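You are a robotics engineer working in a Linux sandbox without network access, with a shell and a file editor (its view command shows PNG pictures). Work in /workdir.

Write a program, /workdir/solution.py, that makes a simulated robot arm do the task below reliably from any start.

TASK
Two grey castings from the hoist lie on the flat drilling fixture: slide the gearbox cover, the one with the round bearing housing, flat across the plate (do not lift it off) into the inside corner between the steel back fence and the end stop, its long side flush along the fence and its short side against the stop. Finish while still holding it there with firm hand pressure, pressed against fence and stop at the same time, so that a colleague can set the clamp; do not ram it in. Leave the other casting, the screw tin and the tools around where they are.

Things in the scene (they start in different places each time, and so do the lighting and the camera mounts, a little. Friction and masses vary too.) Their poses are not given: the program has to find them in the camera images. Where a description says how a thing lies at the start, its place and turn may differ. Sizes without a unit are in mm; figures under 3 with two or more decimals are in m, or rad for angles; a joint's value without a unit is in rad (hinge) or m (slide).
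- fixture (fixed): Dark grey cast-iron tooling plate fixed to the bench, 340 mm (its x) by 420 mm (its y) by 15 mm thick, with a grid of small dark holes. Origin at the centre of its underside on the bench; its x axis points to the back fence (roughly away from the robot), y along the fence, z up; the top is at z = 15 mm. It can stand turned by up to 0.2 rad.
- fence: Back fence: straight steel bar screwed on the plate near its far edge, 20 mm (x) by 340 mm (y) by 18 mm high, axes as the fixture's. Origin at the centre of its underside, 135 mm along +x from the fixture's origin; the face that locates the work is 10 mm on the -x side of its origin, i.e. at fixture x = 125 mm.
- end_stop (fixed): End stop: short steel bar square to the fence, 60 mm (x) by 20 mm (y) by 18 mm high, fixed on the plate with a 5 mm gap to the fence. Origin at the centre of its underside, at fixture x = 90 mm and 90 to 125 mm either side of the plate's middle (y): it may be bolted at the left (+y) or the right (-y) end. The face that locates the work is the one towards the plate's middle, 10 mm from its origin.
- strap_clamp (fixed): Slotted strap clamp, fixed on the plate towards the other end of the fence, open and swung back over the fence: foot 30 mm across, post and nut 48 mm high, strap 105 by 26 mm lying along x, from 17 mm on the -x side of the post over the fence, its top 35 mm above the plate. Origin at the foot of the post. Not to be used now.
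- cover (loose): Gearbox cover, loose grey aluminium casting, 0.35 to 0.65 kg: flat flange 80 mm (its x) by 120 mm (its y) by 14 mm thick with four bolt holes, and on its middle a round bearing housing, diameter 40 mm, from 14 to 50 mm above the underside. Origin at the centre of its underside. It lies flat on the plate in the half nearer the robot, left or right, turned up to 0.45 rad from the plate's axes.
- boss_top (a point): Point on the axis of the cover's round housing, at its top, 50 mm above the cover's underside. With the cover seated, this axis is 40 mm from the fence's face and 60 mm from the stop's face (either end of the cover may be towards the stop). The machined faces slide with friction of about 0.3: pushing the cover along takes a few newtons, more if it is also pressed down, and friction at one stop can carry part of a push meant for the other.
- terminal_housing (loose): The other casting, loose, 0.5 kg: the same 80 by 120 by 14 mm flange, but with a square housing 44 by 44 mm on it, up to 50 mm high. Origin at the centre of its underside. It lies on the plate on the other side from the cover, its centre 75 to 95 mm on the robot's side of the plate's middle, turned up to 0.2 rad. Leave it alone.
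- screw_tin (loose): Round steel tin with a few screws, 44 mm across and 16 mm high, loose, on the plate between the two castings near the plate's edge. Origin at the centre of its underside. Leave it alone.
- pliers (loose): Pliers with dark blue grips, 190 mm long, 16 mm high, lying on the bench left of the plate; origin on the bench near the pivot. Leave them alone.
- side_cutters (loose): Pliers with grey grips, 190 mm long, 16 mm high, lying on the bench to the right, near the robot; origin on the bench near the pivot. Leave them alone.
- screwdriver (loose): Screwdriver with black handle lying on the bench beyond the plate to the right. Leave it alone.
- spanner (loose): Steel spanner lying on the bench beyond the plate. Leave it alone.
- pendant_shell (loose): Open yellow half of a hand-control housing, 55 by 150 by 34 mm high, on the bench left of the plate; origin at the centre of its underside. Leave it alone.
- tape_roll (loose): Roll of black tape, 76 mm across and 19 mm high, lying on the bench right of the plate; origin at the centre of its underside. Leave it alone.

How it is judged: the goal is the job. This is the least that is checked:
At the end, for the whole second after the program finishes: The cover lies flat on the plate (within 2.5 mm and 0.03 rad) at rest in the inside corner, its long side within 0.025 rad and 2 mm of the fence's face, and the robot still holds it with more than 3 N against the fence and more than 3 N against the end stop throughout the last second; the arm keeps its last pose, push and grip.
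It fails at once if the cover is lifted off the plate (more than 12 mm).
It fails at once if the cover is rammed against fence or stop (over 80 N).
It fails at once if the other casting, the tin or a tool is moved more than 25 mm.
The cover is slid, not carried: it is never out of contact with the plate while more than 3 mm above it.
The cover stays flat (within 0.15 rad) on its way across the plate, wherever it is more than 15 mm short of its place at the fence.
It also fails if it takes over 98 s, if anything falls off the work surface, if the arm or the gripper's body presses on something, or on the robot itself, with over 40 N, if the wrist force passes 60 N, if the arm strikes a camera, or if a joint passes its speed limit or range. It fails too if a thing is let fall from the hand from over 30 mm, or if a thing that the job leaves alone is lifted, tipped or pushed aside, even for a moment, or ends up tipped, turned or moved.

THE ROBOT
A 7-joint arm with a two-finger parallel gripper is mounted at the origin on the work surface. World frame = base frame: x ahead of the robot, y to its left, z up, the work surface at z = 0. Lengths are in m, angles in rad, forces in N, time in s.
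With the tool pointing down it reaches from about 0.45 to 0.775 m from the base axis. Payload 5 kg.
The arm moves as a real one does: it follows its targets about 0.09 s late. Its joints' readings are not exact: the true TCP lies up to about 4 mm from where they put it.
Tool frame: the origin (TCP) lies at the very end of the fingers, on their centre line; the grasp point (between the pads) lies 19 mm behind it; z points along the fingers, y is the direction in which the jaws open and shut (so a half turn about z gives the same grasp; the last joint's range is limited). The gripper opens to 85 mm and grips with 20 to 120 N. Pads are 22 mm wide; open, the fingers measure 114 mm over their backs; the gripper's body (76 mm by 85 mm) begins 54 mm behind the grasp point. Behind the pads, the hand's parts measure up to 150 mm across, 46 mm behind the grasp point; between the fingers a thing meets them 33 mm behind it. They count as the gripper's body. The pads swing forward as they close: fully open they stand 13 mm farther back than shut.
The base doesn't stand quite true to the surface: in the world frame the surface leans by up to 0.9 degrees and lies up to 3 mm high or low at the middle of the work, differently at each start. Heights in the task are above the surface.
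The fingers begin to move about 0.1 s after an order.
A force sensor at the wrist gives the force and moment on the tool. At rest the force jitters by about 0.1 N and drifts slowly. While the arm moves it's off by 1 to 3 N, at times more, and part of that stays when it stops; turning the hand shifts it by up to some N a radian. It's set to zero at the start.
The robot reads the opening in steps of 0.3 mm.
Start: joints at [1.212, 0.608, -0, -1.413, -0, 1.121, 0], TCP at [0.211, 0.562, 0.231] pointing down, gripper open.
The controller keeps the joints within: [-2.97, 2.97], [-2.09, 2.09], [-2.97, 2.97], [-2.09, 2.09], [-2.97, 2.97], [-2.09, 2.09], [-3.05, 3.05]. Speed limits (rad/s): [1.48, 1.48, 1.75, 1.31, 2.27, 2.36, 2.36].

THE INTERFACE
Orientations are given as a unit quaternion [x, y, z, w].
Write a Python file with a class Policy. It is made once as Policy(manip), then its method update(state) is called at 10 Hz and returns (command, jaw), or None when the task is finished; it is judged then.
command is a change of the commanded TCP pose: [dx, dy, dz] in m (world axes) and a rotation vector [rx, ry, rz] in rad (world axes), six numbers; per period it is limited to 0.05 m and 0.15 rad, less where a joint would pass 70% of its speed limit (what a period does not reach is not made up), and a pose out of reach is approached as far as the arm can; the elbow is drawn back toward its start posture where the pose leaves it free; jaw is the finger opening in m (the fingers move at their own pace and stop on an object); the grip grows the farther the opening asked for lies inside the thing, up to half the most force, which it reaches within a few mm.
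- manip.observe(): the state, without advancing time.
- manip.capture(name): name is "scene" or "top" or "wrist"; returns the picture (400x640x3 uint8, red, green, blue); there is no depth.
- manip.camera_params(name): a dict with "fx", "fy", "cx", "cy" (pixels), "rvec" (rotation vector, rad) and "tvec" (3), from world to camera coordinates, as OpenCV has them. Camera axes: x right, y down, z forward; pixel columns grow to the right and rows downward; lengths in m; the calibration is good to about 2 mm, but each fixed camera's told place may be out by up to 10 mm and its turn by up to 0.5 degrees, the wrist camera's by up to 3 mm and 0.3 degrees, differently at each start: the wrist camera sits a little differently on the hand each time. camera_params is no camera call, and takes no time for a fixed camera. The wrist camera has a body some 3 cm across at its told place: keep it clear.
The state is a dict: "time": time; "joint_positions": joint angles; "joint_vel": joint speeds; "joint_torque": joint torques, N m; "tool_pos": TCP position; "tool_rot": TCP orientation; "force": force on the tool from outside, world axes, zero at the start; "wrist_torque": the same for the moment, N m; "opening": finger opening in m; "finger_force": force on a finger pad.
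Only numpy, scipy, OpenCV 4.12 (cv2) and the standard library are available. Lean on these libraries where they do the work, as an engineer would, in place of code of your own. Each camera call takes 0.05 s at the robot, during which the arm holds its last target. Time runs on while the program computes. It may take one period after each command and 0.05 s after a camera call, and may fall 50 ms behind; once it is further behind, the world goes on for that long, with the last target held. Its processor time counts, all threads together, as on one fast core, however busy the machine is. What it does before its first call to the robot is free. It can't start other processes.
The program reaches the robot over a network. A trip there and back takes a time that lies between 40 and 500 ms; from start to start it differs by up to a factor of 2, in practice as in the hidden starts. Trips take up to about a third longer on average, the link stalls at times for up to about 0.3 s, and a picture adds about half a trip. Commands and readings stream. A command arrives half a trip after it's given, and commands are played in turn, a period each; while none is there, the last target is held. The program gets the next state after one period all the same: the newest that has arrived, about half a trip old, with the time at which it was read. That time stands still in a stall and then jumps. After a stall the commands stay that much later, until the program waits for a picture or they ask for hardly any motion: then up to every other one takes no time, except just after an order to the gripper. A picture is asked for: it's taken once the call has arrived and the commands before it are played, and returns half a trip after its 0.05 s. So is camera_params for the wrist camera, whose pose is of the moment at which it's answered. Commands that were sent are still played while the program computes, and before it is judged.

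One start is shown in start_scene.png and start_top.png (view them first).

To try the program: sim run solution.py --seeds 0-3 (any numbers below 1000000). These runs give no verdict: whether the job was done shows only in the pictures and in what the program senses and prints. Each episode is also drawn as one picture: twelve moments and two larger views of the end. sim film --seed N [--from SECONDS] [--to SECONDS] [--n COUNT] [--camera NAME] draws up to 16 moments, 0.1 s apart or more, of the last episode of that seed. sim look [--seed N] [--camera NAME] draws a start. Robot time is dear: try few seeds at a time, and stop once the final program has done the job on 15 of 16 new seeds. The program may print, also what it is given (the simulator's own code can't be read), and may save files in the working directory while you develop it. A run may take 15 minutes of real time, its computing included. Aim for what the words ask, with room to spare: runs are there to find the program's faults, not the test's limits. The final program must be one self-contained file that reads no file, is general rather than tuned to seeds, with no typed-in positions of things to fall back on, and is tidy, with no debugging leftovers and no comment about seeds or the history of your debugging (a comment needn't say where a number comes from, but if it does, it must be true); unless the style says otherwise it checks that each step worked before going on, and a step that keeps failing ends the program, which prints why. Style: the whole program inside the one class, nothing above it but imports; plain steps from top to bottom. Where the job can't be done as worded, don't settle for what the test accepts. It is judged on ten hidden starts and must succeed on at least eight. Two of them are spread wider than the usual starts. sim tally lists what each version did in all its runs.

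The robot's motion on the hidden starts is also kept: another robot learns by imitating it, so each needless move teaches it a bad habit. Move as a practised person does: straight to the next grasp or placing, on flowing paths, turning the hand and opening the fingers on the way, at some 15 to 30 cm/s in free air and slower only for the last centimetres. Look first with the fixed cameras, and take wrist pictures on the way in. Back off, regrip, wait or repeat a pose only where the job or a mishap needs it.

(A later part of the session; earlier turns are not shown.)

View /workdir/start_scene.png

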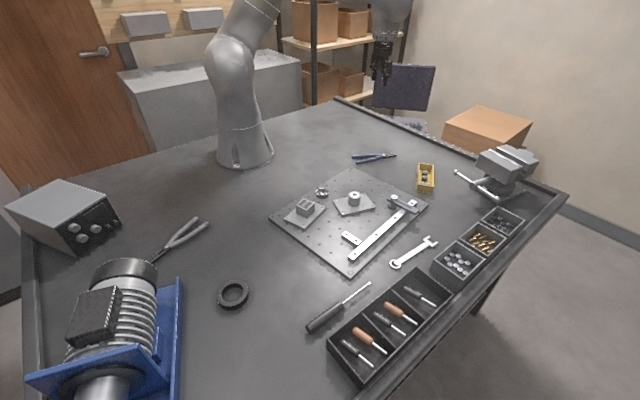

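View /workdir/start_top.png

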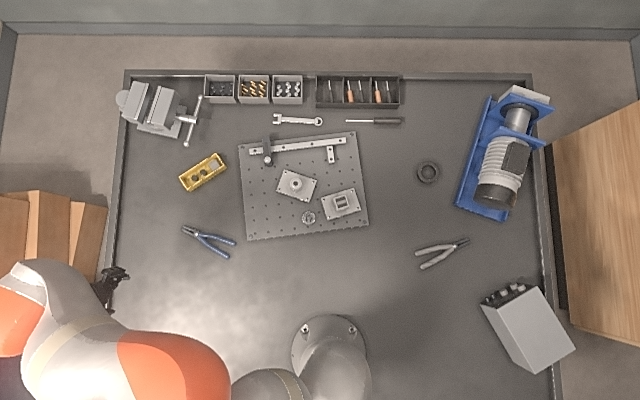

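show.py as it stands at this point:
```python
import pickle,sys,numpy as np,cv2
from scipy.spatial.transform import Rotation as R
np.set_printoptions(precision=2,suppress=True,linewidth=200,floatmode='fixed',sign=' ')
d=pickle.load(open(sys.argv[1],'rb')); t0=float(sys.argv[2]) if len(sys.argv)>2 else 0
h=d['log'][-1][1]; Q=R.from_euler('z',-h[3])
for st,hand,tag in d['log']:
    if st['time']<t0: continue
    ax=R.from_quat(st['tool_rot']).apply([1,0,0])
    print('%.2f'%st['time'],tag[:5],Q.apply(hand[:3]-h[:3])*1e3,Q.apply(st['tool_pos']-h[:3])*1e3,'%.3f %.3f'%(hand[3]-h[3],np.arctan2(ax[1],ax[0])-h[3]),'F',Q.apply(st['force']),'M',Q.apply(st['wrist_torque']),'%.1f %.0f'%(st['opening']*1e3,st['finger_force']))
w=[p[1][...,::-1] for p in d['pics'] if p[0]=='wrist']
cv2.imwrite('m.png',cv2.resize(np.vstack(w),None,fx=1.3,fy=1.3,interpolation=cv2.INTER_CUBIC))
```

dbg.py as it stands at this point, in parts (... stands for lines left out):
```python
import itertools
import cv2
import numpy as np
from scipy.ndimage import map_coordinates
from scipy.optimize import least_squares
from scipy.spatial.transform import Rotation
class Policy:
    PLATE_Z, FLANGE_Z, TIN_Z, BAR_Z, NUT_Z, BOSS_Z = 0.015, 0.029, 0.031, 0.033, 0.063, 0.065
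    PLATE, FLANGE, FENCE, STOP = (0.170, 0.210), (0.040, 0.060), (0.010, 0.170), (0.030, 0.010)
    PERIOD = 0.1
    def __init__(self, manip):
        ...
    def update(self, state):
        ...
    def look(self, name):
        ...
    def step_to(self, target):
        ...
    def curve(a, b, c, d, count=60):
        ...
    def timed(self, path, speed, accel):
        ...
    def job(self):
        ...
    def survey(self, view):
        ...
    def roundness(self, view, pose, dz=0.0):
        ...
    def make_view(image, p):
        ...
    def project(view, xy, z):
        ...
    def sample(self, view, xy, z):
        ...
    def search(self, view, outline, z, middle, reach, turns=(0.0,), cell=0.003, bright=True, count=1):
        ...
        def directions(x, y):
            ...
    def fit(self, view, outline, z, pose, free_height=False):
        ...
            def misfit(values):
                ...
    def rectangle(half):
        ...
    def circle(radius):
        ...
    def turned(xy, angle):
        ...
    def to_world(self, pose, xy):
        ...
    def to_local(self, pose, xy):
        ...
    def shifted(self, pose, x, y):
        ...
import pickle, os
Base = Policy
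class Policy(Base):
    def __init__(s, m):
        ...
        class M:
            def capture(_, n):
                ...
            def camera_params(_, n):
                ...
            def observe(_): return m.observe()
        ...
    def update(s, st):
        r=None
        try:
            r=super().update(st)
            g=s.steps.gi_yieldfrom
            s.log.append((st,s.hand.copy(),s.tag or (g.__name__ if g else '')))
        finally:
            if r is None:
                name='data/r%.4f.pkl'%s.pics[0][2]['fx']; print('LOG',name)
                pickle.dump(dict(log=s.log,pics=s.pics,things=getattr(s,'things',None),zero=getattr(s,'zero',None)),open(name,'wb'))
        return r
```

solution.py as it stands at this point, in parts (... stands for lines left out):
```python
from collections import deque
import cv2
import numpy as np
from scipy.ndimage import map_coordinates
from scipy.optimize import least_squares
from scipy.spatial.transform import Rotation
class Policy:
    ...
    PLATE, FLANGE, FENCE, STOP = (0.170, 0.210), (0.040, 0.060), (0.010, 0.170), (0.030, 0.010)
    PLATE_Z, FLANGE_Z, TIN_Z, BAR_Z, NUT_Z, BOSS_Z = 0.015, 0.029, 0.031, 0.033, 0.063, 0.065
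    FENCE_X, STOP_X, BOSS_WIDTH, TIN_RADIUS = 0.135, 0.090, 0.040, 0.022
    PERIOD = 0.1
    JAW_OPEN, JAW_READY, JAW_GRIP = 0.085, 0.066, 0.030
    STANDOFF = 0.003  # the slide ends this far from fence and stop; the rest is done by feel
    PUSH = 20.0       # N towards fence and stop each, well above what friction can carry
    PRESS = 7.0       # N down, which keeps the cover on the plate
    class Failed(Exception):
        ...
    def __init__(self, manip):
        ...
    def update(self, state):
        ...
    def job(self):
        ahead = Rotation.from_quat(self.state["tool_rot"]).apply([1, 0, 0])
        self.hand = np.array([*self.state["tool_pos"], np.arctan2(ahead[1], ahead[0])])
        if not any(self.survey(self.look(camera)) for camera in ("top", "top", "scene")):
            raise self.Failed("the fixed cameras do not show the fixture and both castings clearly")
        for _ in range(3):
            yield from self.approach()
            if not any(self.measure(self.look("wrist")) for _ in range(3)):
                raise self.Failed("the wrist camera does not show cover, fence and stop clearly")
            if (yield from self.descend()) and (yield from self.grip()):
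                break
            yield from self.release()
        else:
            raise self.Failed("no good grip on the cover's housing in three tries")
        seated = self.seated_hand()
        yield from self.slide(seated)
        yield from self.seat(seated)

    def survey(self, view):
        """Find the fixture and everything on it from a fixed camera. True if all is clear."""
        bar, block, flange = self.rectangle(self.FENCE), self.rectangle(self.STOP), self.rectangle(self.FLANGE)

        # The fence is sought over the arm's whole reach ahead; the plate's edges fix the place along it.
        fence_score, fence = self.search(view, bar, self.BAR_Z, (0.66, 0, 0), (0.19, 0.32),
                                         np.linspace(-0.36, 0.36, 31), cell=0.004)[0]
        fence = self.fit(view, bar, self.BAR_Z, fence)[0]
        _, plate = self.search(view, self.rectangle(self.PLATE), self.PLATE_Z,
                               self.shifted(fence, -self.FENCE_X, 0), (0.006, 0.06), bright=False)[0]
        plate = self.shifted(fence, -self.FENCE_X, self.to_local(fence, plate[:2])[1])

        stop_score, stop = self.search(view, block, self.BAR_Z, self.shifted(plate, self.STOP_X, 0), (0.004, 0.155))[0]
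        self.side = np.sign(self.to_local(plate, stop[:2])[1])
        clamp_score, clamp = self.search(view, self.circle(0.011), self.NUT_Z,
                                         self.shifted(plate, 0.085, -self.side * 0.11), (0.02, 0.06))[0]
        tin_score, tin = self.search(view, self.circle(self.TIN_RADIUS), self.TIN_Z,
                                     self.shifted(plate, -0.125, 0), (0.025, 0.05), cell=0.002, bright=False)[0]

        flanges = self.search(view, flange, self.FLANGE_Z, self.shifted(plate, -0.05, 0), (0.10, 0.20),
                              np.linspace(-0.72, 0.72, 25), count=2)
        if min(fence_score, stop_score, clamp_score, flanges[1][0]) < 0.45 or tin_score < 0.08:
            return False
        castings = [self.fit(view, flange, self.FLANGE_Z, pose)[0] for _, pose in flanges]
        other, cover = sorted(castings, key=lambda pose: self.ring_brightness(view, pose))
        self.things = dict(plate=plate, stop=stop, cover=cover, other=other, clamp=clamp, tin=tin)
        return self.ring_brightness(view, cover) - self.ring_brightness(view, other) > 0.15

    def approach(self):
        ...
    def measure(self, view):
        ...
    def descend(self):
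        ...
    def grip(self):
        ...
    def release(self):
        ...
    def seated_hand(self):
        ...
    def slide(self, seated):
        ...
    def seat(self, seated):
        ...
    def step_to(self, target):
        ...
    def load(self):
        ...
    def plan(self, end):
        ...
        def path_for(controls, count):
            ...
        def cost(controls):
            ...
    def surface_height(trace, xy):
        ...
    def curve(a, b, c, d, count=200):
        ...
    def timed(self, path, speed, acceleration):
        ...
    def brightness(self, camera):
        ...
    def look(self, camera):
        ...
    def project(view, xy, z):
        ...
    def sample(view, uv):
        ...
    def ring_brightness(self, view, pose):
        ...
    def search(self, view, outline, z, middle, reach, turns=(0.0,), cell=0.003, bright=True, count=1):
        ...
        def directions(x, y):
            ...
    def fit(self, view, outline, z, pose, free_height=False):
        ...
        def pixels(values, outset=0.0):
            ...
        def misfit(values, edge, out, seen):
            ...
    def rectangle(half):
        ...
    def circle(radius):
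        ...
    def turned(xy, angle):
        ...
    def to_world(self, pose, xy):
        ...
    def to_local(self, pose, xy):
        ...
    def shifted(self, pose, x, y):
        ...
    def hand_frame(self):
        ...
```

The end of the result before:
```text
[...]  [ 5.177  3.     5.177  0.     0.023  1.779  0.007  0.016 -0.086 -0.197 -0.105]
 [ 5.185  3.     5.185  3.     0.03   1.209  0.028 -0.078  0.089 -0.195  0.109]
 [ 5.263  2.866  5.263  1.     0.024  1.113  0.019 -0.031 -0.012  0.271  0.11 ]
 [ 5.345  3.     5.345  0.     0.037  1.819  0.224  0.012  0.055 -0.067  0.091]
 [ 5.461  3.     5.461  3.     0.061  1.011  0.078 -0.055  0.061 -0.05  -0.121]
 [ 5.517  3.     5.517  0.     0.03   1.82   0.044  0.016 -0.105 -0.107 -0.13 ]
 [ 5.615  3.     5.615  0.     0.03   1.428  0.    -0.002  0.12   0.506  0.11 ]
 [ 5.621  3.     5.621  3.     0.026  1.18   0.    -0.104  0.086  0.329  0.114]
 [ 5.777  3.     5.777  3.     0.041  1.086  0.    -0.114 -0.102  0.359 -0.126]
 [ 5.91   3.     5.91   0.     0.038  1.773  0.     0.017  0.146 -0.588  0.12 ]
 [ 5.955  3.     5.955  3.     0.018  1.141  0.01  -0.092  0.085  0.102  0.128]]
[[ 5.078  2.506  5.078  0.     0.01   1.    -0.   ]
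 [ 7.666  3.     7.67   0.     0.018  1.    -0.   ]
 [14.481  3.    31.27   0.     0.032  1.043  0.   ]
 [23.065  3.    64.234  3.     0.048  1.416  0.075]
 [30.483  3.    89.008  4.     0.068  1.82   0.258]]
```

```bash
cd /workdir; sed -i 's/self.survey(self.look(camera)) for camera in ("top", "top", "scene")/self.survey(self.look("top")) for _ in range(3)/; s/the fixed cameras do not show/the top camera does not show/; s/on it from a fixed camera/on it from the top camera/' solution.py
sed -i "s/%s.pics\[0\]\[2\]\['fx'\]/%(100*s.pics[0][2]['tvec'][1])/" wrap.txt
cat solution.py wrap.txt > dbg.py; for s in 39 19 32 34; do sim run dbg.py --seeds $s; done;  python3 show.py $(ls -t data/r*|sed -n 2p) 4
```

```text
seed 39: ran (13.95 s, 0.12 s of it while the program computed)
  peaks (forces smoothed over 0.04 s; joint_speed as a share of its limit): {'wrist_N': 28.77, 'joint_speed': 0.28}
  printed:
    Holding the cover: 19 N to the fence, 20 N to the stop, -2.2 and -2.9 mm short of where the camera put fence and stop.
    LOG data/r49.9066.pkl
seed 39 drawn, picture: /workdir/pics/film_3_39.png
1 run
seed 19: ran (15.21 s, 0.12 s of it while the program computed)
  peaks (forces smoothed over 0.04 s; joint_speed as a share of its limit): {'wrist_N': 29.54, 'joint_speed': 0.26}
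  printed:
    Holding the cover: 19 N to the fence, 20 N to the stop, -0.5 and -1.5 mm short of where the camera put fence and stop.
    LOG data/r51.5016.pkl
seed 19 drawn, picture: /workdir/pics/film_4_19.png
1 run
seed 32: ran (17.62 s, 0.12 s of it while the program computed)
  peaks (forces smoothed over 0.04 s; joint_speed as a share of its limit): {'wrist_N': 29.44, 'joint_speed': 0.41}
  printed:
    Holding the cover: 19 N to the fence, 20 N to the stop, -1.7 and -1.0 mm short of where the camera put fence and stop.
    LOG data/r47.9855.pkl
seed 32 drawn, picture: /workdir/pics/film_5_32.png
1 run
seed 34: ran (14.17 s, 0.14 s of it while the program computed)
  peaks (forces smoothed over 0.04 s; joint_speed as a share of its limit): {'wrist_N': 29.72, 'joint_speed': 0.32}
  printed:
    Holding the cover: 19 N to the fence, 20 N to the stop, -0.0 and -1.5 mm short of where the camera put fence and stop.
    LOG data/r49.9173.pkl
seed 34 drawn, picture: /workdir/pics/film_6_34.png
1 run
4.06 desce [-195.94   77.37   64.12] [-141.25   85.20  135.35] -0.092 -0.032 F [-0.12  0.58  0.60] M [-0.01 -0.03  0.00] 65.9 0
4.16 desce [-198.52   77.00   43.89] [-156.03   83.14  124.60] -0.094 -0.048 F [-0.49  0.80  0.70] M [-0.01  0.00  0.01] 65.9 0
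4.25 desce [-199.30   76.89   27.04] [-169.89   81.26  112.02] -0.095 -0.063 F [-0.89  0.43  0.48] M [-0.00  0.01 -0.00] 65.9 0
4.36 desce [-199.49   76.86   13.94] [-183.70   79.25   94.06] -0.095 -0.078 F [-0.73 -0.31  0.32] M [-0.01  0.01  0.00] 65.9 0
4.46 desce [-199.52   76.86    4.58] [-192.23   78.03   74.94] -0.095 -0.088 F [-0.64  0.19 -0.35] M [ 0.02  0.00  0.01] 65.9 0
4.56 desce [-199.53   76.86   -1.00] [-196.64   77.42   56.20] -0.095 -0.092 F [-1.17  0.42 -0.45] M [ 0.00  0.00  0.01] 65.9 0
4.66 desce [-199.53   76.86   -2.93] [-198.63   77.06   37.66] -0.095 -0.094 F [-1.06  0.79 -0.04] M [ 0.01  0.00  0.02] 65.9 0
4.76 grip [-199.53   76.86   -2.93] [-199.30   76.89   22.27] -0.095 -0.095 F [-0.25  0.67 -0.48] M [-0.00  0.01  0.01] 65.9 0
4.85 grip [-199.53   76.86   -2.93] [-199.50   76.82   11.40] -0.095 -0.095 F [-0.21  0.15 -0.46] M [ 0.00 -0.01  0.01] 65.9 0
4.97 grip [-199.53   76.86   -2.93] [-199.58   76.84    2.14] -0.095 -0.096 F [-0.51  0.54 -0.80] M [ 0.01 -0.01 -0.00] 65.9 0
5.06 grip [-199.53   76.86   -2.93] [-199.55   76.78   -1.58] -0.095 -0.096 F [-0.69  0.43 -0.37] M [-0.01 -0.01  0.01] 65.9 0
5.16 grip [-199.53   76.86   -2.93] [-199.52   76.80   -2.86] -0.095 -0.096 F [-0.55  0.61 -0.34] M [ 0.01 -0.00  0.01] 64.5 0
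5.73 slide [-198.57   76.25   -2.78] [-199.43   76.74   -2.65] -0.095 -0.096 F [-3.94 -3.45 17.78] M [-0.93  0.67 -0.01] 38.4 58
5.83 slide [-197.28   75.42   -2.79] [-199.47   76.76   -2.65] -0.095 -0.096 F [-3.97 -3.43 17.86] M [-0.93  0.66 -0.01] 38.4 58
5.92 slide [-194.62   73.70   -2.79] [-199.46   76.77   -2.65] -0.094 -0.096 F [-3.84 -3.46 17.81] M [-0.93  0.67 -0.02] 38.4 58
6.03 slide [-190.82   71.21   -2.80] [-199.53   76.83   -2.67] -0.093 -0.096 F [-4.58 -2.42 17.51] M [-0.74  0.80 -0.00] 38.4 58
6.12 slide [-185.98   67.97   -2.79] [-199.38   76.69   -2.62] -0.091 -0.095 F [-7.97  2.19 15.36] M [ 0.20  1.48 -0.04] 38.4 58
6.22 slide [-180.13   63.93   -2.82] [-198.16   76.15   -2.61] -0.090 -0.095 F [-5.78  3.39 11.60] M [ 0.43  1.06 -0.01] 38.4 59
6.33 slide [-173.28   59.05   -2.79] [-195.92   74.78   -2.60] -0.087 -0.094 F [-5.97  4.37 12.21] M [ 0.52  1.06 -0.02] 38.4 59
6.42 slide [-166.07   53.70   -2.65] [-192.94   72.92   -2.57] -0.084 -0.093 F [-6.16  4.24 13.38] M [ 0.57  1.15 -0.01] 38.4 59
6.52 slide [-158.97   48.20   -2.54] [-189.05   70.32   -2.55] -0.082 -0.092 F [-7.00  4.57 14.91] M [ 0.62  1.19 -0.02] 38.4 59
6.62 slide [-151.98   42.57   -2.37] [-183.36   66.56   -2.51] -0.079 -0.090 F [-7.10  4.97 17.67] M [ 0.73  1.33 -0.02] 38.4 59
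6.72 slide [-145.11   36.79   -2.27] [-177.05   62.19   -2.45] -0.075 -0.088 F [-7.80  5.74 18.69] M [ 0.79  1.37 -0.02] 38.4 59
6.83 slide [-138.34   30.89   -2.32] [-169.44   56.62   -2.41] -0.072 -0.085 F [-6.60  5.41 15.57] M [ 0.73  1.18 -0.01] 38.4 59
6.92 slide [-131.68   24.88   -2.21] [-162.86   51.67   -2.29] -0.068 -0.083 F [-5.82  4.54 13.74] M [ 0.68  1.04 -0.02] 38.4 59
7.03 slide [-125.08   18.79   -2.20] [-155.79   45.99   -2.24] -0.064 -0.080 F [-5.12  4.62  9.94] M [ 0.55  0.84 -0.02] 38.4 59
7.13 slide [-118.50   12.69   -2.17] [-148.28   39.79   -2.17] -0.060 -0.077 F [-3.89  3.52  7.72] M [ 0.48  0.72 -0.01] 38.4 59
7.22 slide [-111.85    6.67   -2.07] [-142.05   34.46   -2.11] -0.055 -0.073 F [-4.50  4.30 11.09] M [ 0.56  0.86 -0.01] 38.4 59
7.33 slide [-104.99    0.89   -2.01] [-134.75   28.03   -2.04] -0.050 -0.070 F [-4.28  4.22  9.64] M [ 0.51  0.77 -0.03] 38.4 59
7.42 slide [-97.76  -4.41  -1.97] [-129.23   22.93   -2.02] -0.045 -0.067 F [-4.68  4.28 10.74] M [ 0.55  0.80 -0.02] 38.4 59
7.53 slide [-89.99  -8.86  -1.94] [-122.11   16.37   -1.99] -0.039 -0.062 F [-4.82  4.49 11.83] M [ 0.60  0.88 -0.02] 38.4 59
7.63 slide [-81.65 -12.13  -1.87] [-114.90    9.82   -1.89] -0.033 -0.057 F [-4.34  4.01 10.20] M [ 0.54  0.81 -0.02] 38.4 59
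7.72 slide [-72.90 -14.07  -1.79] [-108.71    4.43   -1.82] -0.028 -0.053 F [-4.55  3.91 10.51] M [ 0.50  0.83 -0.02] 38.4 59
7.83 slide [-63.97 -14.83  -1.75] [-101.11   -1.64   -1.78] -0.023 -0.047 F [-5.28  4.01 11.91] M [ 0.46  0.94 -0.02] 38.4 59
7.92 slide [-55.00 -14.67  -1.61] [-94.21  -6.07  -1.68] -0.019 -0.042 F [-5.96  3.85 13.28] M [ 0.46  1.11 -0.01] 38.4 59
8.03 slide [-46.06 -13.85  -1.53] [-86.24  -9.98  -1.64] -0.015 -0.036 F [-6.90  3.32 14.60] M [ 0.34  1.29 -0.02] 38.4 59
8.13 slide [-37.18 -12.56  -1.39] [-77.04 -12.83  -1.54] -0.011 -0.030 F [-8.10  2.36 15.18] M [ 0.15  1.43 -0.02] 38.4 60
8.22 slide [-28.91 -11.03  -1.33] [-69.00 -14.17  -1.50] -0.009 -0.025 F [-8.44  1.50 16.92] M [ 0.00  1.57 -0.02] 38.4 60
8.33 slide [-21.95  -9.56  -1.20] [-59.29 -14.55  -1.37] -0.006 -0.021 F [-8.41  0.17 16.15] M [-0.17  1.50 -0.02] 38.4 60
8.43 slide [-16.28  -8.26  -1.10] [-50.34 -14.06  -1.27] -0.005 -0.016 F [-8.27  0.22 15.86] M [-0.29  1.50 -0.02] 38.4 60
8.53 slide [-11.89  -7.20  -1.08] [-42.13 -13.17  -1.19] -0.003 -0.013 F [-7.62 -0.71 14.31] M [-0.36  1.37 -0.02] 38.4 60
8.62 slide [-8.78 -6.42 -1.04] [-33.53 -11.83  -1.10] -0.002 -0.010 F [-7.02 -1.09 14.52] M [-0.40  1.37 -0.02] 38.4 60
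8.73 slide [-7.22 -6.03 -0.96] [-25.27 -10.22  -0.95] -0.002 -0.007 F [-6.67 -0.85 13.04] M [-0.42  1.22 -0.01] 38.4 59
8.82 slide [-6.21 -5.77 -0.97] [-19.52  -8.98  -0.92] -0.002 -0.005 F [-6.07 -0.86 12.24] M [-0.42  1.12 -0.02] 38.4 59
8.93 seat [-5.72 -5.27 -0.97] [-14.39  -7.79  -0.87] -0.002 -0.004 F [-6.48 -0.77 12.24] M [-0.46  1.18 -0.01] 38.4 59
9.03 seat [-5.47 -4.77 -0.97] [-10.87  -6.96  -0.77] -0.002 -0.003 F [-6.40 -0.99 12.20] M [-0.45  1.15 -0.01] 38.4 59
9.12 seat [-5.32 -4.34 -0.97] [-8.56 -6.35 -0.78] -0.002 -0.002 F [-5.71 -0.73 11.03] M [-0.44  1.06 -0.02] 38.4 59
9.22 seat [-5.25 -4.13 -0.97] [-6.97 -5.96 -0.74] -0.002 -0.002 F [-5.99 -0.90 10.66] M [-0.43  1.05 -0.00] 38.4 59
9.32 seat [-5.20 -4.09 -0.97] [-6.17 -5.70 -0.76] -0.002 -0.002 F [-5.40 -2.16 10.77] M [-0.65  0.95 -0.01] 38.4 59
9.43 seat [-5.14 -4.12 -0.93] [-5.70 -5.31 -0.78] -0.002 -0.002 F [-4.53 -3.35 10.20] M [-0.88  0.75  0.00] 38.4 59
9.53 seat [-4.84 -3.92 -0.92] [-5.36 -4.82 -0.72] -0.002 -0.002 F [-3.64 -3.78  9.71] M [-0.98  0.60 -0.01] 38.4 59
9.63 seat [-4.55 -3.57 -0.92] [-5.18 -4.57 -0.74] -0.002 -0.002 F [-3.20 -3.96  9.44] M [-1.04  0.48 -0.00] 38.4 59
9.72 seat [-4.31 -3.19 -0.92] [-5.10 -4.50 -0.75] -0.002 -0.002 F [-2.89 -4.12  9.19] M [-1.06  0.42  0.01] 38.4 59
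9.81 seat [-4.17 -2.89 -0.92] [-5.09 -4.40 -0.77] -0.002 -0.002 F [-3.06 -3.95  9.08] M [-1.02  0.47 -0.00] 38.4 59
9.93 seat [-4.10 -2.68 -0.92] [-4.98 -4.28 -0.72] -0.002 -0.002 F [-3.88 -3.21  8.95] M [-0.92  0.61  0.00] 38.4 59
10.03 seat [-4.04 -2.59 -0.90] [-4.69 -3.99 -0.73] -0.002 -0.002 F [-3.88 -3.25  8.86] M [-0.91  0.62  0.00] 38.4 59
10.12 seat [-3.85 -2.44 -0.89] [-4.46 -3.69 -0.74] -0.002 -0.002 F [-3.68 -3.15  8.73] M [-0.94  0.58  0.00] 38.4 59
10.22 seat [-3.59 -2.21 -0.88] [-4.21 -3.35 -0.69] -0.002 -0.002 F [-3.31 -3.45  8.72] M [-0.95  0.52 -0.00] 38.4 59
10.32 seat [-3.34 -1.91 -0.88] [-4.10 -3.12 -0.74] -0.002 -0.002 F [-3.03 -3.64  8.64] M [-0.99  0.45  0.00] 38.4 59
10.42 seat [-3.13 -1.61 -0.88] [-4.01 -2.99 -0.72] -0.002 -0.002 F [-2.73 -3.51  8.26] M [-0.98  0.40  0.00] 38.4 59
10.53 seat [-3.00 -1.34 -0.89] [-3.84 -2.83 -0.65] -0.002 -0.002 F [-3.03 -3.47  8.10] M [-0.95  0.48 -0.01] 38.4 59
10.62 seat [-2.92 -1.16 -0.88] [-3.72 -2.64 -0.70] -0.002 -0.002 F [-3.43 -3.16  8.09] M [-0.89  0.55  0.01] 38.4 59
10.72 seat [-2.79 -0.98 -0.87] [-3.50 -2.40 -0.71] -0.002 -0.002 F [-3.58 -3.03  8.29] M [-0.89  0.57  0.01] 38.4 59
10.82 seat [-2.60 -0.79 -0.86] [-3.27 -2.05 -0.70] -0.002 -0.002 F [-3.53 -3.25  8.20] M [-0.90  0.57 -0.01] 38.4 59
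10.91 seat [-2.44 -0.66 -0.83] [-3.20 -1.94 -0.72] -0.002 -0.002 F [-5.35 -5.60 10.38] M [-1.32  0.94  0.02] 38.4 59
11.02 seat [-2.30 -0.54 -0.80] [-3.16 -1.90 -0.75] -0.001 -0.002 F [-6.61 -7.62 11.85] M [-1.71  1.19  0.10] 38.4 59
11.12 seat [-2.21 -0.46 -0.78] [-3.12 -1.83 -0.72] -0.001 -0.002 F [-7.88 -9.78 13.14] M [-2.12  1.47  0.11] 38.4 60
11.23 seat [-2.19 -0.45 -0.74] [-3.04 -1.82 -0.71] -0.001 -0.002 F [ -9.97 -12.17  15.08] M [-2.59  1.87  0.12] 38.4 60
11.33 seat [-2.18 -0.43 -0.71] [-2.99 -1.81 -0.71] -0.001 -0.002 F [-11.60 -13.62  16.34] M [-2.87  2.21  0.13] 38.4 60
11.43 seat [-2.10 -0.37 -0.68] [-2.97 -1.77 -0.71] -0.001 -0.002 F [-12.41 -14.68  16.78] M [-3.06  2.36  0.11] 38.4 60
11.53 seat [-1.99 -0.31 -0.65] [-2.87 -1.78 -0.71] -0.001 -0.002 F [-12.58 -15.32  16.66] M [-3.23  2.39  0.11] 38.4 60
11.62 seat [-1.86 -0.24 -0.63] [-2.81 -1.77 -0.73] -0.001 -0.002 F [-12.33 -15.60  15.88] M [-3.28  2.35  0.08] 38.4 60
11.72 seat [-1.73 -0.16 -0.62] [-2.78 -1.76 -0.71] -0.000 -0.001 F [-11.85 -15.53  14.84] M [-3.30  2.26  0.06] 38.4 60
11.82 seat [-1.66 -0.14 -0.61] [-2.75 -1.72 -0.65] -0.000 -0.001 F [-11.87 -15.98  14.24] M [-3.34  2.24  0.06] 38.4 60
11.93 seat [-1.62 -0.14 -0.58] [-2.69 -1.71 -0.66] -0.000 -0.001 F [-11.97 -16.54  13.85] M [-3.45  2.27  0.07] 38.4 60
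12.02 seat [-1.56 -0.14 -0.56] [-2.61 -1.72 -0.69] 0.000 -0.001 F [-12.05 -17.07  13.79] M [-3.54  2.28  0.09] 38.4 60
12.12 seat [-1.49 -0.15 -0.53] [-2.51 -1.70 -0.71] 0.000 -0.001 F [-12.32 -17.80  13.98] M [-3.68  2.34  0.09] 38.4 60
12.22 seat [-1.39 -0.14 -0.51] [-2.38 -1.67 -0.68] 0.000 -0.001 F [-12.41 -18.24  13.81] M [-3.76  2.35  0.08] 38.4 60
12.32 seat [-1.27 -0.09 -0.50] [-2.30 -1.69 -0.62] 0.000 -0.001 F [-12.17 -18.26  13.20] M [-3.76  2.30  0.06] 38.4 60
12.43 seat [-1.16 -0.05 -0.49] [-2.28 -1.72 -0.65] 0.000 -0.001 F [-11.87 -18.03  12.50] M [-3.75  2.26  0.04] 38.4 60
12.53 seat [-1.08 -0.02 -0.49] [-2.22 -1.70 -0.67] 0.000 -0.001 F [-11.72 -17.92  11.83] M [-3.73  2.21  0.04] 38.4 60
12.62 seat [-1.01 -0.01 -0.47] [-2.15 -1.72 -0.67] 0.000 -0.001 F [-11.66 -17.87  11.32] M [-3.75  2.18  0.05] 38.4 60
12.72 seat [-0.95 -0.03 -0.45] [-2.06 -1.73 -0.66] 0.001 -0.001 F [-11.87 -18.40  11.40] M [-3.84  2.25  0.07] 38.4 60
12.82 seat [-0.88 -0.07 -0.43] [-1.95 -1.77 -0.64] 0.001 -0.001 F [-12.16 -19.13  11.71] M [-3.97  2.32  0.08] 38.4 60
12.92 seat [-0.79 -0.10 -0.41] [-1.87 -1.75 -0.61] 0.001 -0.001 F [-12.34 -19.76  11.96] M [-4.07  2.35  0.08] 38.4 60
13.03 seat [-0.69 -0.10 -0.40] [-1.80 -1.72 -0.63] 0.001 -0.001 F [-12.35 -19.88  11.82] M [-4.12  2.36  0.08] 38.4 60
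13.12 seat [-0.62 -0.08 -0.39] [-1.79 -1.80 -0.64] 0.001 -0.000 F [-12.91 -19.73  11.98] M [-4.10  2.47  0.04] 38.4 60
13.22 seat [-0.57 -0.04 -0.38] [-1.79 -1.72 -0.64] 0.001 -0.000 F [-13.44 -19.37  11.82] M [-4.02  2.58  0.04] 38.4 60
13.32 seat [-0.54 -0.02 -0.36] [-1.77 -1.75 -0.63] 0.001 0.000 F [-14.21 -18.99  11.84] M [-3.97  2.73  0.02] 38.4 60
13.43 seat [-0.52 -0.02 -0.34] [-1.75 -1.75 -0.62] 0.001 0.000 F [-15.20 -18.95  12.36] M [-3.95  2.94  0.00] 38.4 60
13.53 seat [-0.49 -0.05 -0.31] [-1.74 -1.75 -0.62] 0.001 0.000 F [-15.96 -19.07  12.86] M [-3.98  3.08 -0.00] 38.4 60
13.63 seat [-0.45 -0.08 -0.29] [-1.70 -1.80 -0.63] 0.001 -0.000 F [-16.58 -19.42  13.34] M [-4.04  3.23  0.02] 38.4 60
13.71 seat [-0.41 -0.09 -0.27] [-1.72 -1.75 -0.62] 0.001 0.000 F [-16.91 -19.61  13.47] M [-4.07  3.27  0.02] 38.4 60
13.82 seat [-0.37 -0.08 -0.26] [-1.71 -1.80 -0.64] 0.001 -0.000 F [-17.06 -19.73  13.11] M [-4.09  3.30  0.01] 38.4 60
13.93 seat [-0.33 -0.05 -0.25] [-1.67 -1.80 -0.61] 0.001 -0.000 F [-17.02 -19.41  12.61] M [-4.05  3.31  0.00] 38.4 60
14.03 seat [-0.31 -0.02 -0.24] [-1.68 -1.76 -0.61] 0.001 0.000 F [-17.05 -19.08  12.00] M [-4.00  3.30 -0.03] 38.4 60
14.12 seat [-0.29 -0.01 -0.22] [-1.66 -1.79 -0.61] 0.000 0.000 F [-17.27 -18.82  11.87] M [-3.94  3.36 -0.04] 38.4 60
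14.22 seat [-0.27 -0.01 -0.20] [-1.65 -1.80 -0.60] 0.000 0.000 F [-17.55 -18.78  11.96] M [-3.95  3.40 -0.04] 38.4 60
14.32 seat [-0.25 -0.03 -0.18] [-1.67 -1.78 -0.63] 0.001 0.000 F [-17.96 -18.99  12.17] M [-3.97  3.51 -0.03] 38.4 60
14.43 seat [-0.23 -0.06 -0.16] [-1.60 -1.77 -0.54] 0.001 -0.000 F [-18.23 -19.38  12.26] M [-4.01  3.56 -0.02] 38.4 60
14.53 seat [-0.21 -0.06 -0.15] [-1.58 -1.75 -0.55] 0.001 -0.000 F [-18.42 -19.56  12.24] M [-4.05  3.58  0.00] 38.4 60
14.63 seat [-0.18 -0.05 -0.14] [-1.62 -1.75 -0.58] 0.001 -0.000 F [-18.36 -19.45  11.89] M [-4.05  3.59  0.02] 38.4 60
14.72 seat [-0.16 -0.02 -0.13] [-1.61 -1.76 -0.57] 0.001 -0.000 F [-18.32 -19.28  11.39] M [-4.02  3.58 -0.01] 38.4 60
14.82 seat [-0.14 -0.00 -0.12] [-1.62 -1.78 -0.56] 0.000 -0.000 F [-18.35 -19.03  10.99] M [-3.96  3.58 -0.03] 38.4 60
14.93 seat [-0.12  0.01 -0.11] [-1.56 -1.73 -0.48] 0.000 -0.000 F [-18.46 -18.76  10.75] M [-3.95  3.60 -0.03] 38.4 60
15.03 seat [-0.11  0.00 -0.09] [-1.63 -1.73 -0.57] 0.000 -0.000 F [-18.75 -18.90  10.83] M [-3.95  3.63 -0.04] 38.4 60
15.11 seat [-0.10 -0.02 -0.08] [-1.59 -1.76 -0.55] 0.000 -0.000 F [-18.80 -19.07  10.88] M [-3.98  3.67 -0.04] 38.4 60
15.22 seat [-0.09 -0.03 -0.06] [-1.56 -1.79 -0.52] 0.000 -0.000 F [-19.07 -19.33  11.06] M [-4.00  3.71  0.01] 38.4 60
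15.33 seat [-0.08 -0.03 -0.05] [-1.54 -1.78 -0.52] 0.001 -0.001 F [-19.16 -19.50  10.91] M [-4.03  3.74  0.01] 38.4 60
15.42 seat [-0.06 -0.02 -0.05] [-1.57 -1.76 -0.53] 0.000 -0.001 F [-19.15 -19.40  10.55] M [-4.04  3.74  0.02] 38.4 60
15.52 seat [-0.04  0.00 -0.04] [-1.57 -1.76 -0.52] 0.000 -0.001 F [-19.07 -19.21  10.33] M [-4.00  3.72  0.01] 38.4 60
15.62 seat [-0.02  0.02 -0.03] [-1.56 -1.72 -0.50] 0.000 -0.001 F [-19.05 -19.02   9.93] M [-3.96  3.71 -0.00] 38.4 60
15.72 seat [-0.01  0.02 -0.02] [-1.57 -1.75 -0.54] -0.000 -0.000 F [-19.11 -18.88   9.62] M [-3.96  3.73 -0.02] 38.4 60
15.82 seat [-0.00  0.02 -0.01] [-1.57 -1.76 -0.49] -0.000 -0.000 F [-19.14 -18.92   9.72] M [-3.96  3.75 -0.03] 38.4 60
15.93 seat [ 0.00  0.00  0.00] [-1.55 -1.70 -0.51] 0.000 -0.000 F [-19.38 -19.20   9.81] M [-3.98  3.78 -0.03] 38.4 60
16.03  [ 0.00  0.00  0.00] [-1.52 -1.78 -0.50] 0.000 -0.001 F [-19.45 -19.32   9.80] M [-4.00  3.81 -0.00] 38.4 60
```

View /workdir/pics/film_3_39.png

```bash
cd /workdir; python3 show.py data/r49.9066.pkl 5 | awk 'NR%2==0'; python3 - <<'E'
import pickle,cv2,numpy as np
rows=[]
for n in ('49.9066','51.5016','47.9855','49.9173'):
    d=pickle.load(open(f'data/r{n}.pkl','rb'));rows.append(np.hstack([p[1][...,::-1] for p in d['pics'][1:3]]))
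    f=np.array([s['force'][2] for s,h,t in d['log'] if t=='slide']);print(n,f.min(),f.max(),d['zero'],[h for s,h,t in d['log'] if t=='grip'][0])
cv2.imwrite('m.png',np.vstack(rows))
E
```

View /workdir/m.png

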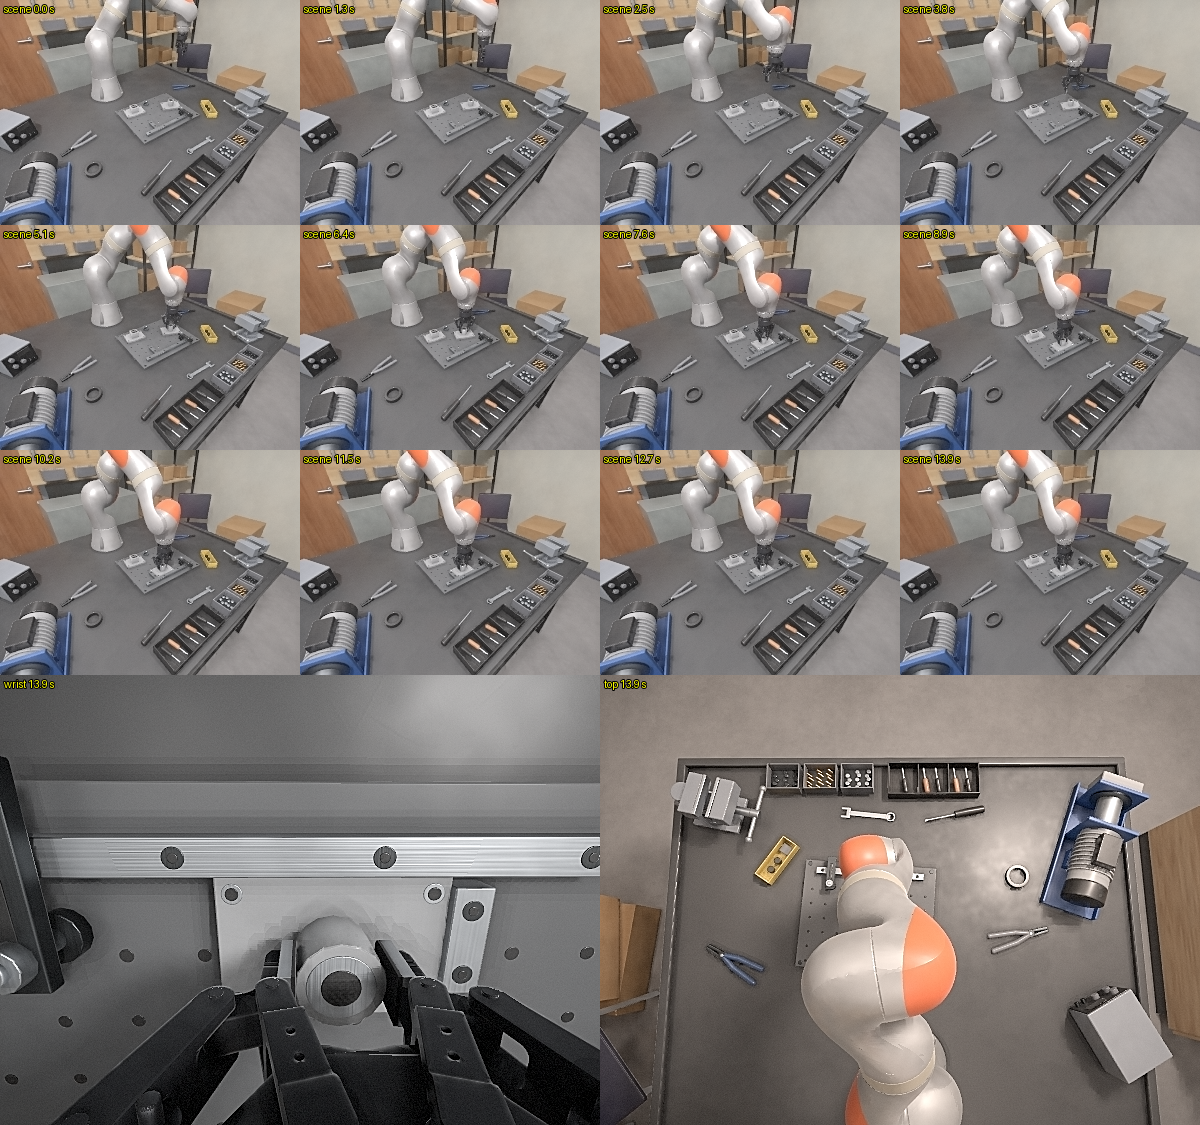

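```text
5.18 slide [-96.23 140.62   0.09] [-95.94 143.15   0.20] -0.401 -0.401 F [-3.07 -4.23 19.69] M [-0.29  0.51 -0.01] 38.4 58
5.38 slide [-96.35 133.38   0.07] [-95.93 142.86   0.29] -0.401 -0.400 F [-0.14  2.76  6.27] M [ 1.07 -0.10 -0.01] 38.4 59
5.58 slide [-96.07 121.24  -0.07] [-96.01 139.30   0.26] -0.399 -0.401 F [ 0.23  2.79  4.33] M [ 1.02 -0.21  0.02] 38.4 60
5.78 slide [-94.49 104.76  -0.47] [-96.11 130.60   0.13] -0.391 -0.400 F [ 0.53  2.21  1.95] M [ 0.86 -0.21  0.02] 38.4 60
5.98 slide [-90.75  87.87  -0.67] [-95.50 117.20  -0.05] -0.373 -0.397 F [ 0.11  2.12  5.56] M [ 1.02 -0.11  0.00] 38.4 60
6.18 slide [-84.05  72.12  -0.88] [-93.28 100.46  -0.31] -0.344 -0.386 F [-0.42  3.08  9.53] M [ 1.15  0.02 -0.01] 38.4 60
6.38 slide [-73.86  58.79  -0.89] [-88.75  83.95  -0.44] -0.300 -0.366 F [-1.32  3.80 12.45] M [ 1.29  0.20 -0.03] 38.4 61
6.58 slide [-60.92  48.61  -0.87] [-81.21  68.80  -0.57] -0.244 -0.332 F [-3.40  4.26 15.52] M [ 1.28  0.52 -0.03] 38.4 61
6.78 slide [-46.70  40.65  -0.84] [-70.30  56.25  -0.60] -0.183 -0.285 F [-4.01  2.72 14.41] M [ 1.03  0.64 -0.01] 38.4 61
6.97 slide [-32.39  32.90  -0.70] [-57.61  47.09  -0.59] -0.121 -0.230 F [-5.06  3.01 17.67] M [ 0.95  0.99 -0.04] 38.4 61
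7.17 slide [-19.70  23.79  -0.61] [-43.36  39.26  -0.50] -0.066 -0.168 F [-5.41  1.95 16.96] M [ 0.81  1.00 -0.04] 38.4 61
7.38 slide [-11.77  15.30  -0.55] [-28.62  30.78  -0.42] -0.031 -0.105 F [-4.18  3.00 14.40] M [ 0.79  0.82 -0.03] 38.4 61
7.58 slide [-7.81  9.46 -0.51] [-17.16  21.71  -0.34] -0.013 -0.055 F [-2.36  2.33 11.19] M [ 0.76  0.54 -0.03] 38.4 60
7.78 slide [-6.63  7.39 -0.54] [-10.37  13.76  -0.31] -0.008 -0.025 F [-1.85  2.82  7.87] M [ 0.69  0.31 -0.01] 38.4 60
7.98 seat [-5.75  6.39 -0.54] [-7.23  8.94 -0.35] -0.008 -0.011 F [-1.63  2.54  7.91] M [ 0.69  0.26 -0.02] 38.4 60
8.18 seat [-5.49  5.85 -0.53] [-6.27  7.36 -0.42] -0.008 -0.008 F [-2.21  2.47  7.86] M [ 0.66  0.38 -0.00] 38.4 60
8.38 seat [-4.85  5.11 -0.53] [-5.58  6.53 -0.38] -0.008 -0.008 F [-1.69  2.76  7.27] M [ 0.67  0.28 -0.00] 38.4 60
8.57 seat [-4.40  4.43 -0.53] [-5.27  5.96 -0.39] -0.008 -0.007 F [-1.71  2.59  6.57] M [ 0.67  0.27 -0.00] 38.4 60
8.78 seat [-3.91  3.76 -0.52] [-4.66  5.18 -0.39] -0.008 -0.007 F [-2.10  2.44  6.84] M [ 0.68  0.33 -0.00] 38.4 60
8.98 seat [-3.38  3.05 -0.53] [-4.19  4.51 -0.39] -0.008 -0.007 F [-1.50  2.46  6.17] M [ 0.64  0.23 -0.01] 38.4 60
9.18 seat [-2.92  2.38 -0.52] [-3.69  3.83 -0.38] -0.007 -0.007 F [-1.94  2.42  6.43] M [ 0.65  0.28  0.00] 38.4 60
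9.38 seat [-2.38  1.67 -0.53] [-3.21  3.09 -0.40] -0.007 -0.007 F [-1.58  2.39  6.33] M [ 0.66  0.25  0.00] 38.4 60
9.58 seat [-1.91  0.99 -0.53] [-2.68  2.43 -0.37] -0.007 -0.007 F [-1.54  2.36  5.94] M [ 0.64  0.26 -0.01] 38.4 60
9.78 seat [-1.50  0.49 -0.51] [-2.34  1.94 -0.39] -0.007 -0.007 F [-4.47  6.28  8.01] M [ 1.39  0.82  0.03] 38.4 60
9.98 seat [-1.27  0.37 -0.47] [-2.18  1.72 -0.41] -0.006 -0.006 F [-8.87 12.98 10.66] M [ 2.74  1.69  0.10] 38.4 60
10.18 seat [-1.02  0.16 -0.43] [-2.09  1.69 -0.42] -0.006 -0.005 F [-11.07  15.44  11.35] M [ 3.21  2.17  0.13] 38.4 60
10.38 seat [-0.85  0.09 -0.39] [-1.94  1.57 -0.37] -0.005 -0.005 F [-12.64  16.63  11.80] M [ 3.48  2.50  0.15] 38.4 61
10.58 seat [-0.70  0.04 -0.34] [-1.89  1.51 -0.37] -0.004 -0.004 F [-13.96  18.09  12.41] M [ 3.78  2.78  0.16] 38.4 61
10.78 seat [-0.57  0.01 -0.29] [-1.79  1.58 -0.31] -0.003 -0.003 F [-14.69  18.86  12.31] M [ 3.92  2.94  0.15] 38.4 61
10.98 seat [-0.47  0.03 -0.24] [-1.71  1.59 -0.30] -0.002 -0.002 F [-15.55  19.63  12.41] M [ 4.07  3.11  0.15] 38.4 61
11.18 seat [-0.37  0.00 -0.20] [-1.69  1.50 -0.29] -0.002 -0.001 F [-15.92  19.35  12.09] M [ 4.06  3.19  0.13] 38.4 61
11.38 seat [-0.28 -0.01 -0.16] [-1.63  1.52 -0.26] -0.001 -0.001 F [-16.38  19.33  11.70] M [ 4.09  3.29  0.10] 38.4 61
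11.57 seat [-0.21 -0.00 -0.12] [-1.54  1.48 -0.22] -0.001 -0.000 F [-16.77  19.65  11.43] M [ 4.14  3.39  0.08] 38.4 61
11.78 seat [-0.14 -0.01 -0.09] [-1.52  1.55 -0.21] -0.001 0.000 F [-17.15  19.60  10.94] M [ 4.15  3.48  0.05] 38.4 61
11.98 seat [-0.09 -0.00 -0.05] [-1.52  1.50 -0.19] -0.000 0.001 F [-17.43  19.64  10.61] M [ 4.15  3.54  0.03] 38.4 60
12.18 seat [-0.04  0.00 -0.02] [-1.45  1.51 -0.15] -0.000 0.001 F [-17.75  19.77  10.24] M [ 4.19  3.58  0.02] 38.4 60
12.38 seat [ 0.00  0.00  0.00] [-1.50  1.50 -0.19] 0.000 0.001 F [-18.07  19.63   9.65] M [ 4.17  3.65  0.01] 38.4 60
49.9066 1.9549262393716604 19.68561304027838 [ 0.37095297 -0.45749722 -0.57377412 -0.01620134] [ 0.45295486  0.23535258  0.04341941 -0.48279669]
51.5016 7.67299592855551 22.825288808094065 [ 0.12989249 -0.38161434 -0.88476134  0.00550993] [0.40788418 0.21299935 0.04000541 0.10306734]
47.9855 7.720238125232348 18.687516476403683 [-0.33304875  0.52868553 -0.46777444  0.00730525] [ 0.42018297  0.25537468  0.04290886 -0.17232277]
49.9173 9.331884733219448 13.516612517985257 [ 0.20312577  0.00686436 -0.24438343 -0.00243175] [ 0.56387843 -0.01023819  0.03776092  0.47311022]
```

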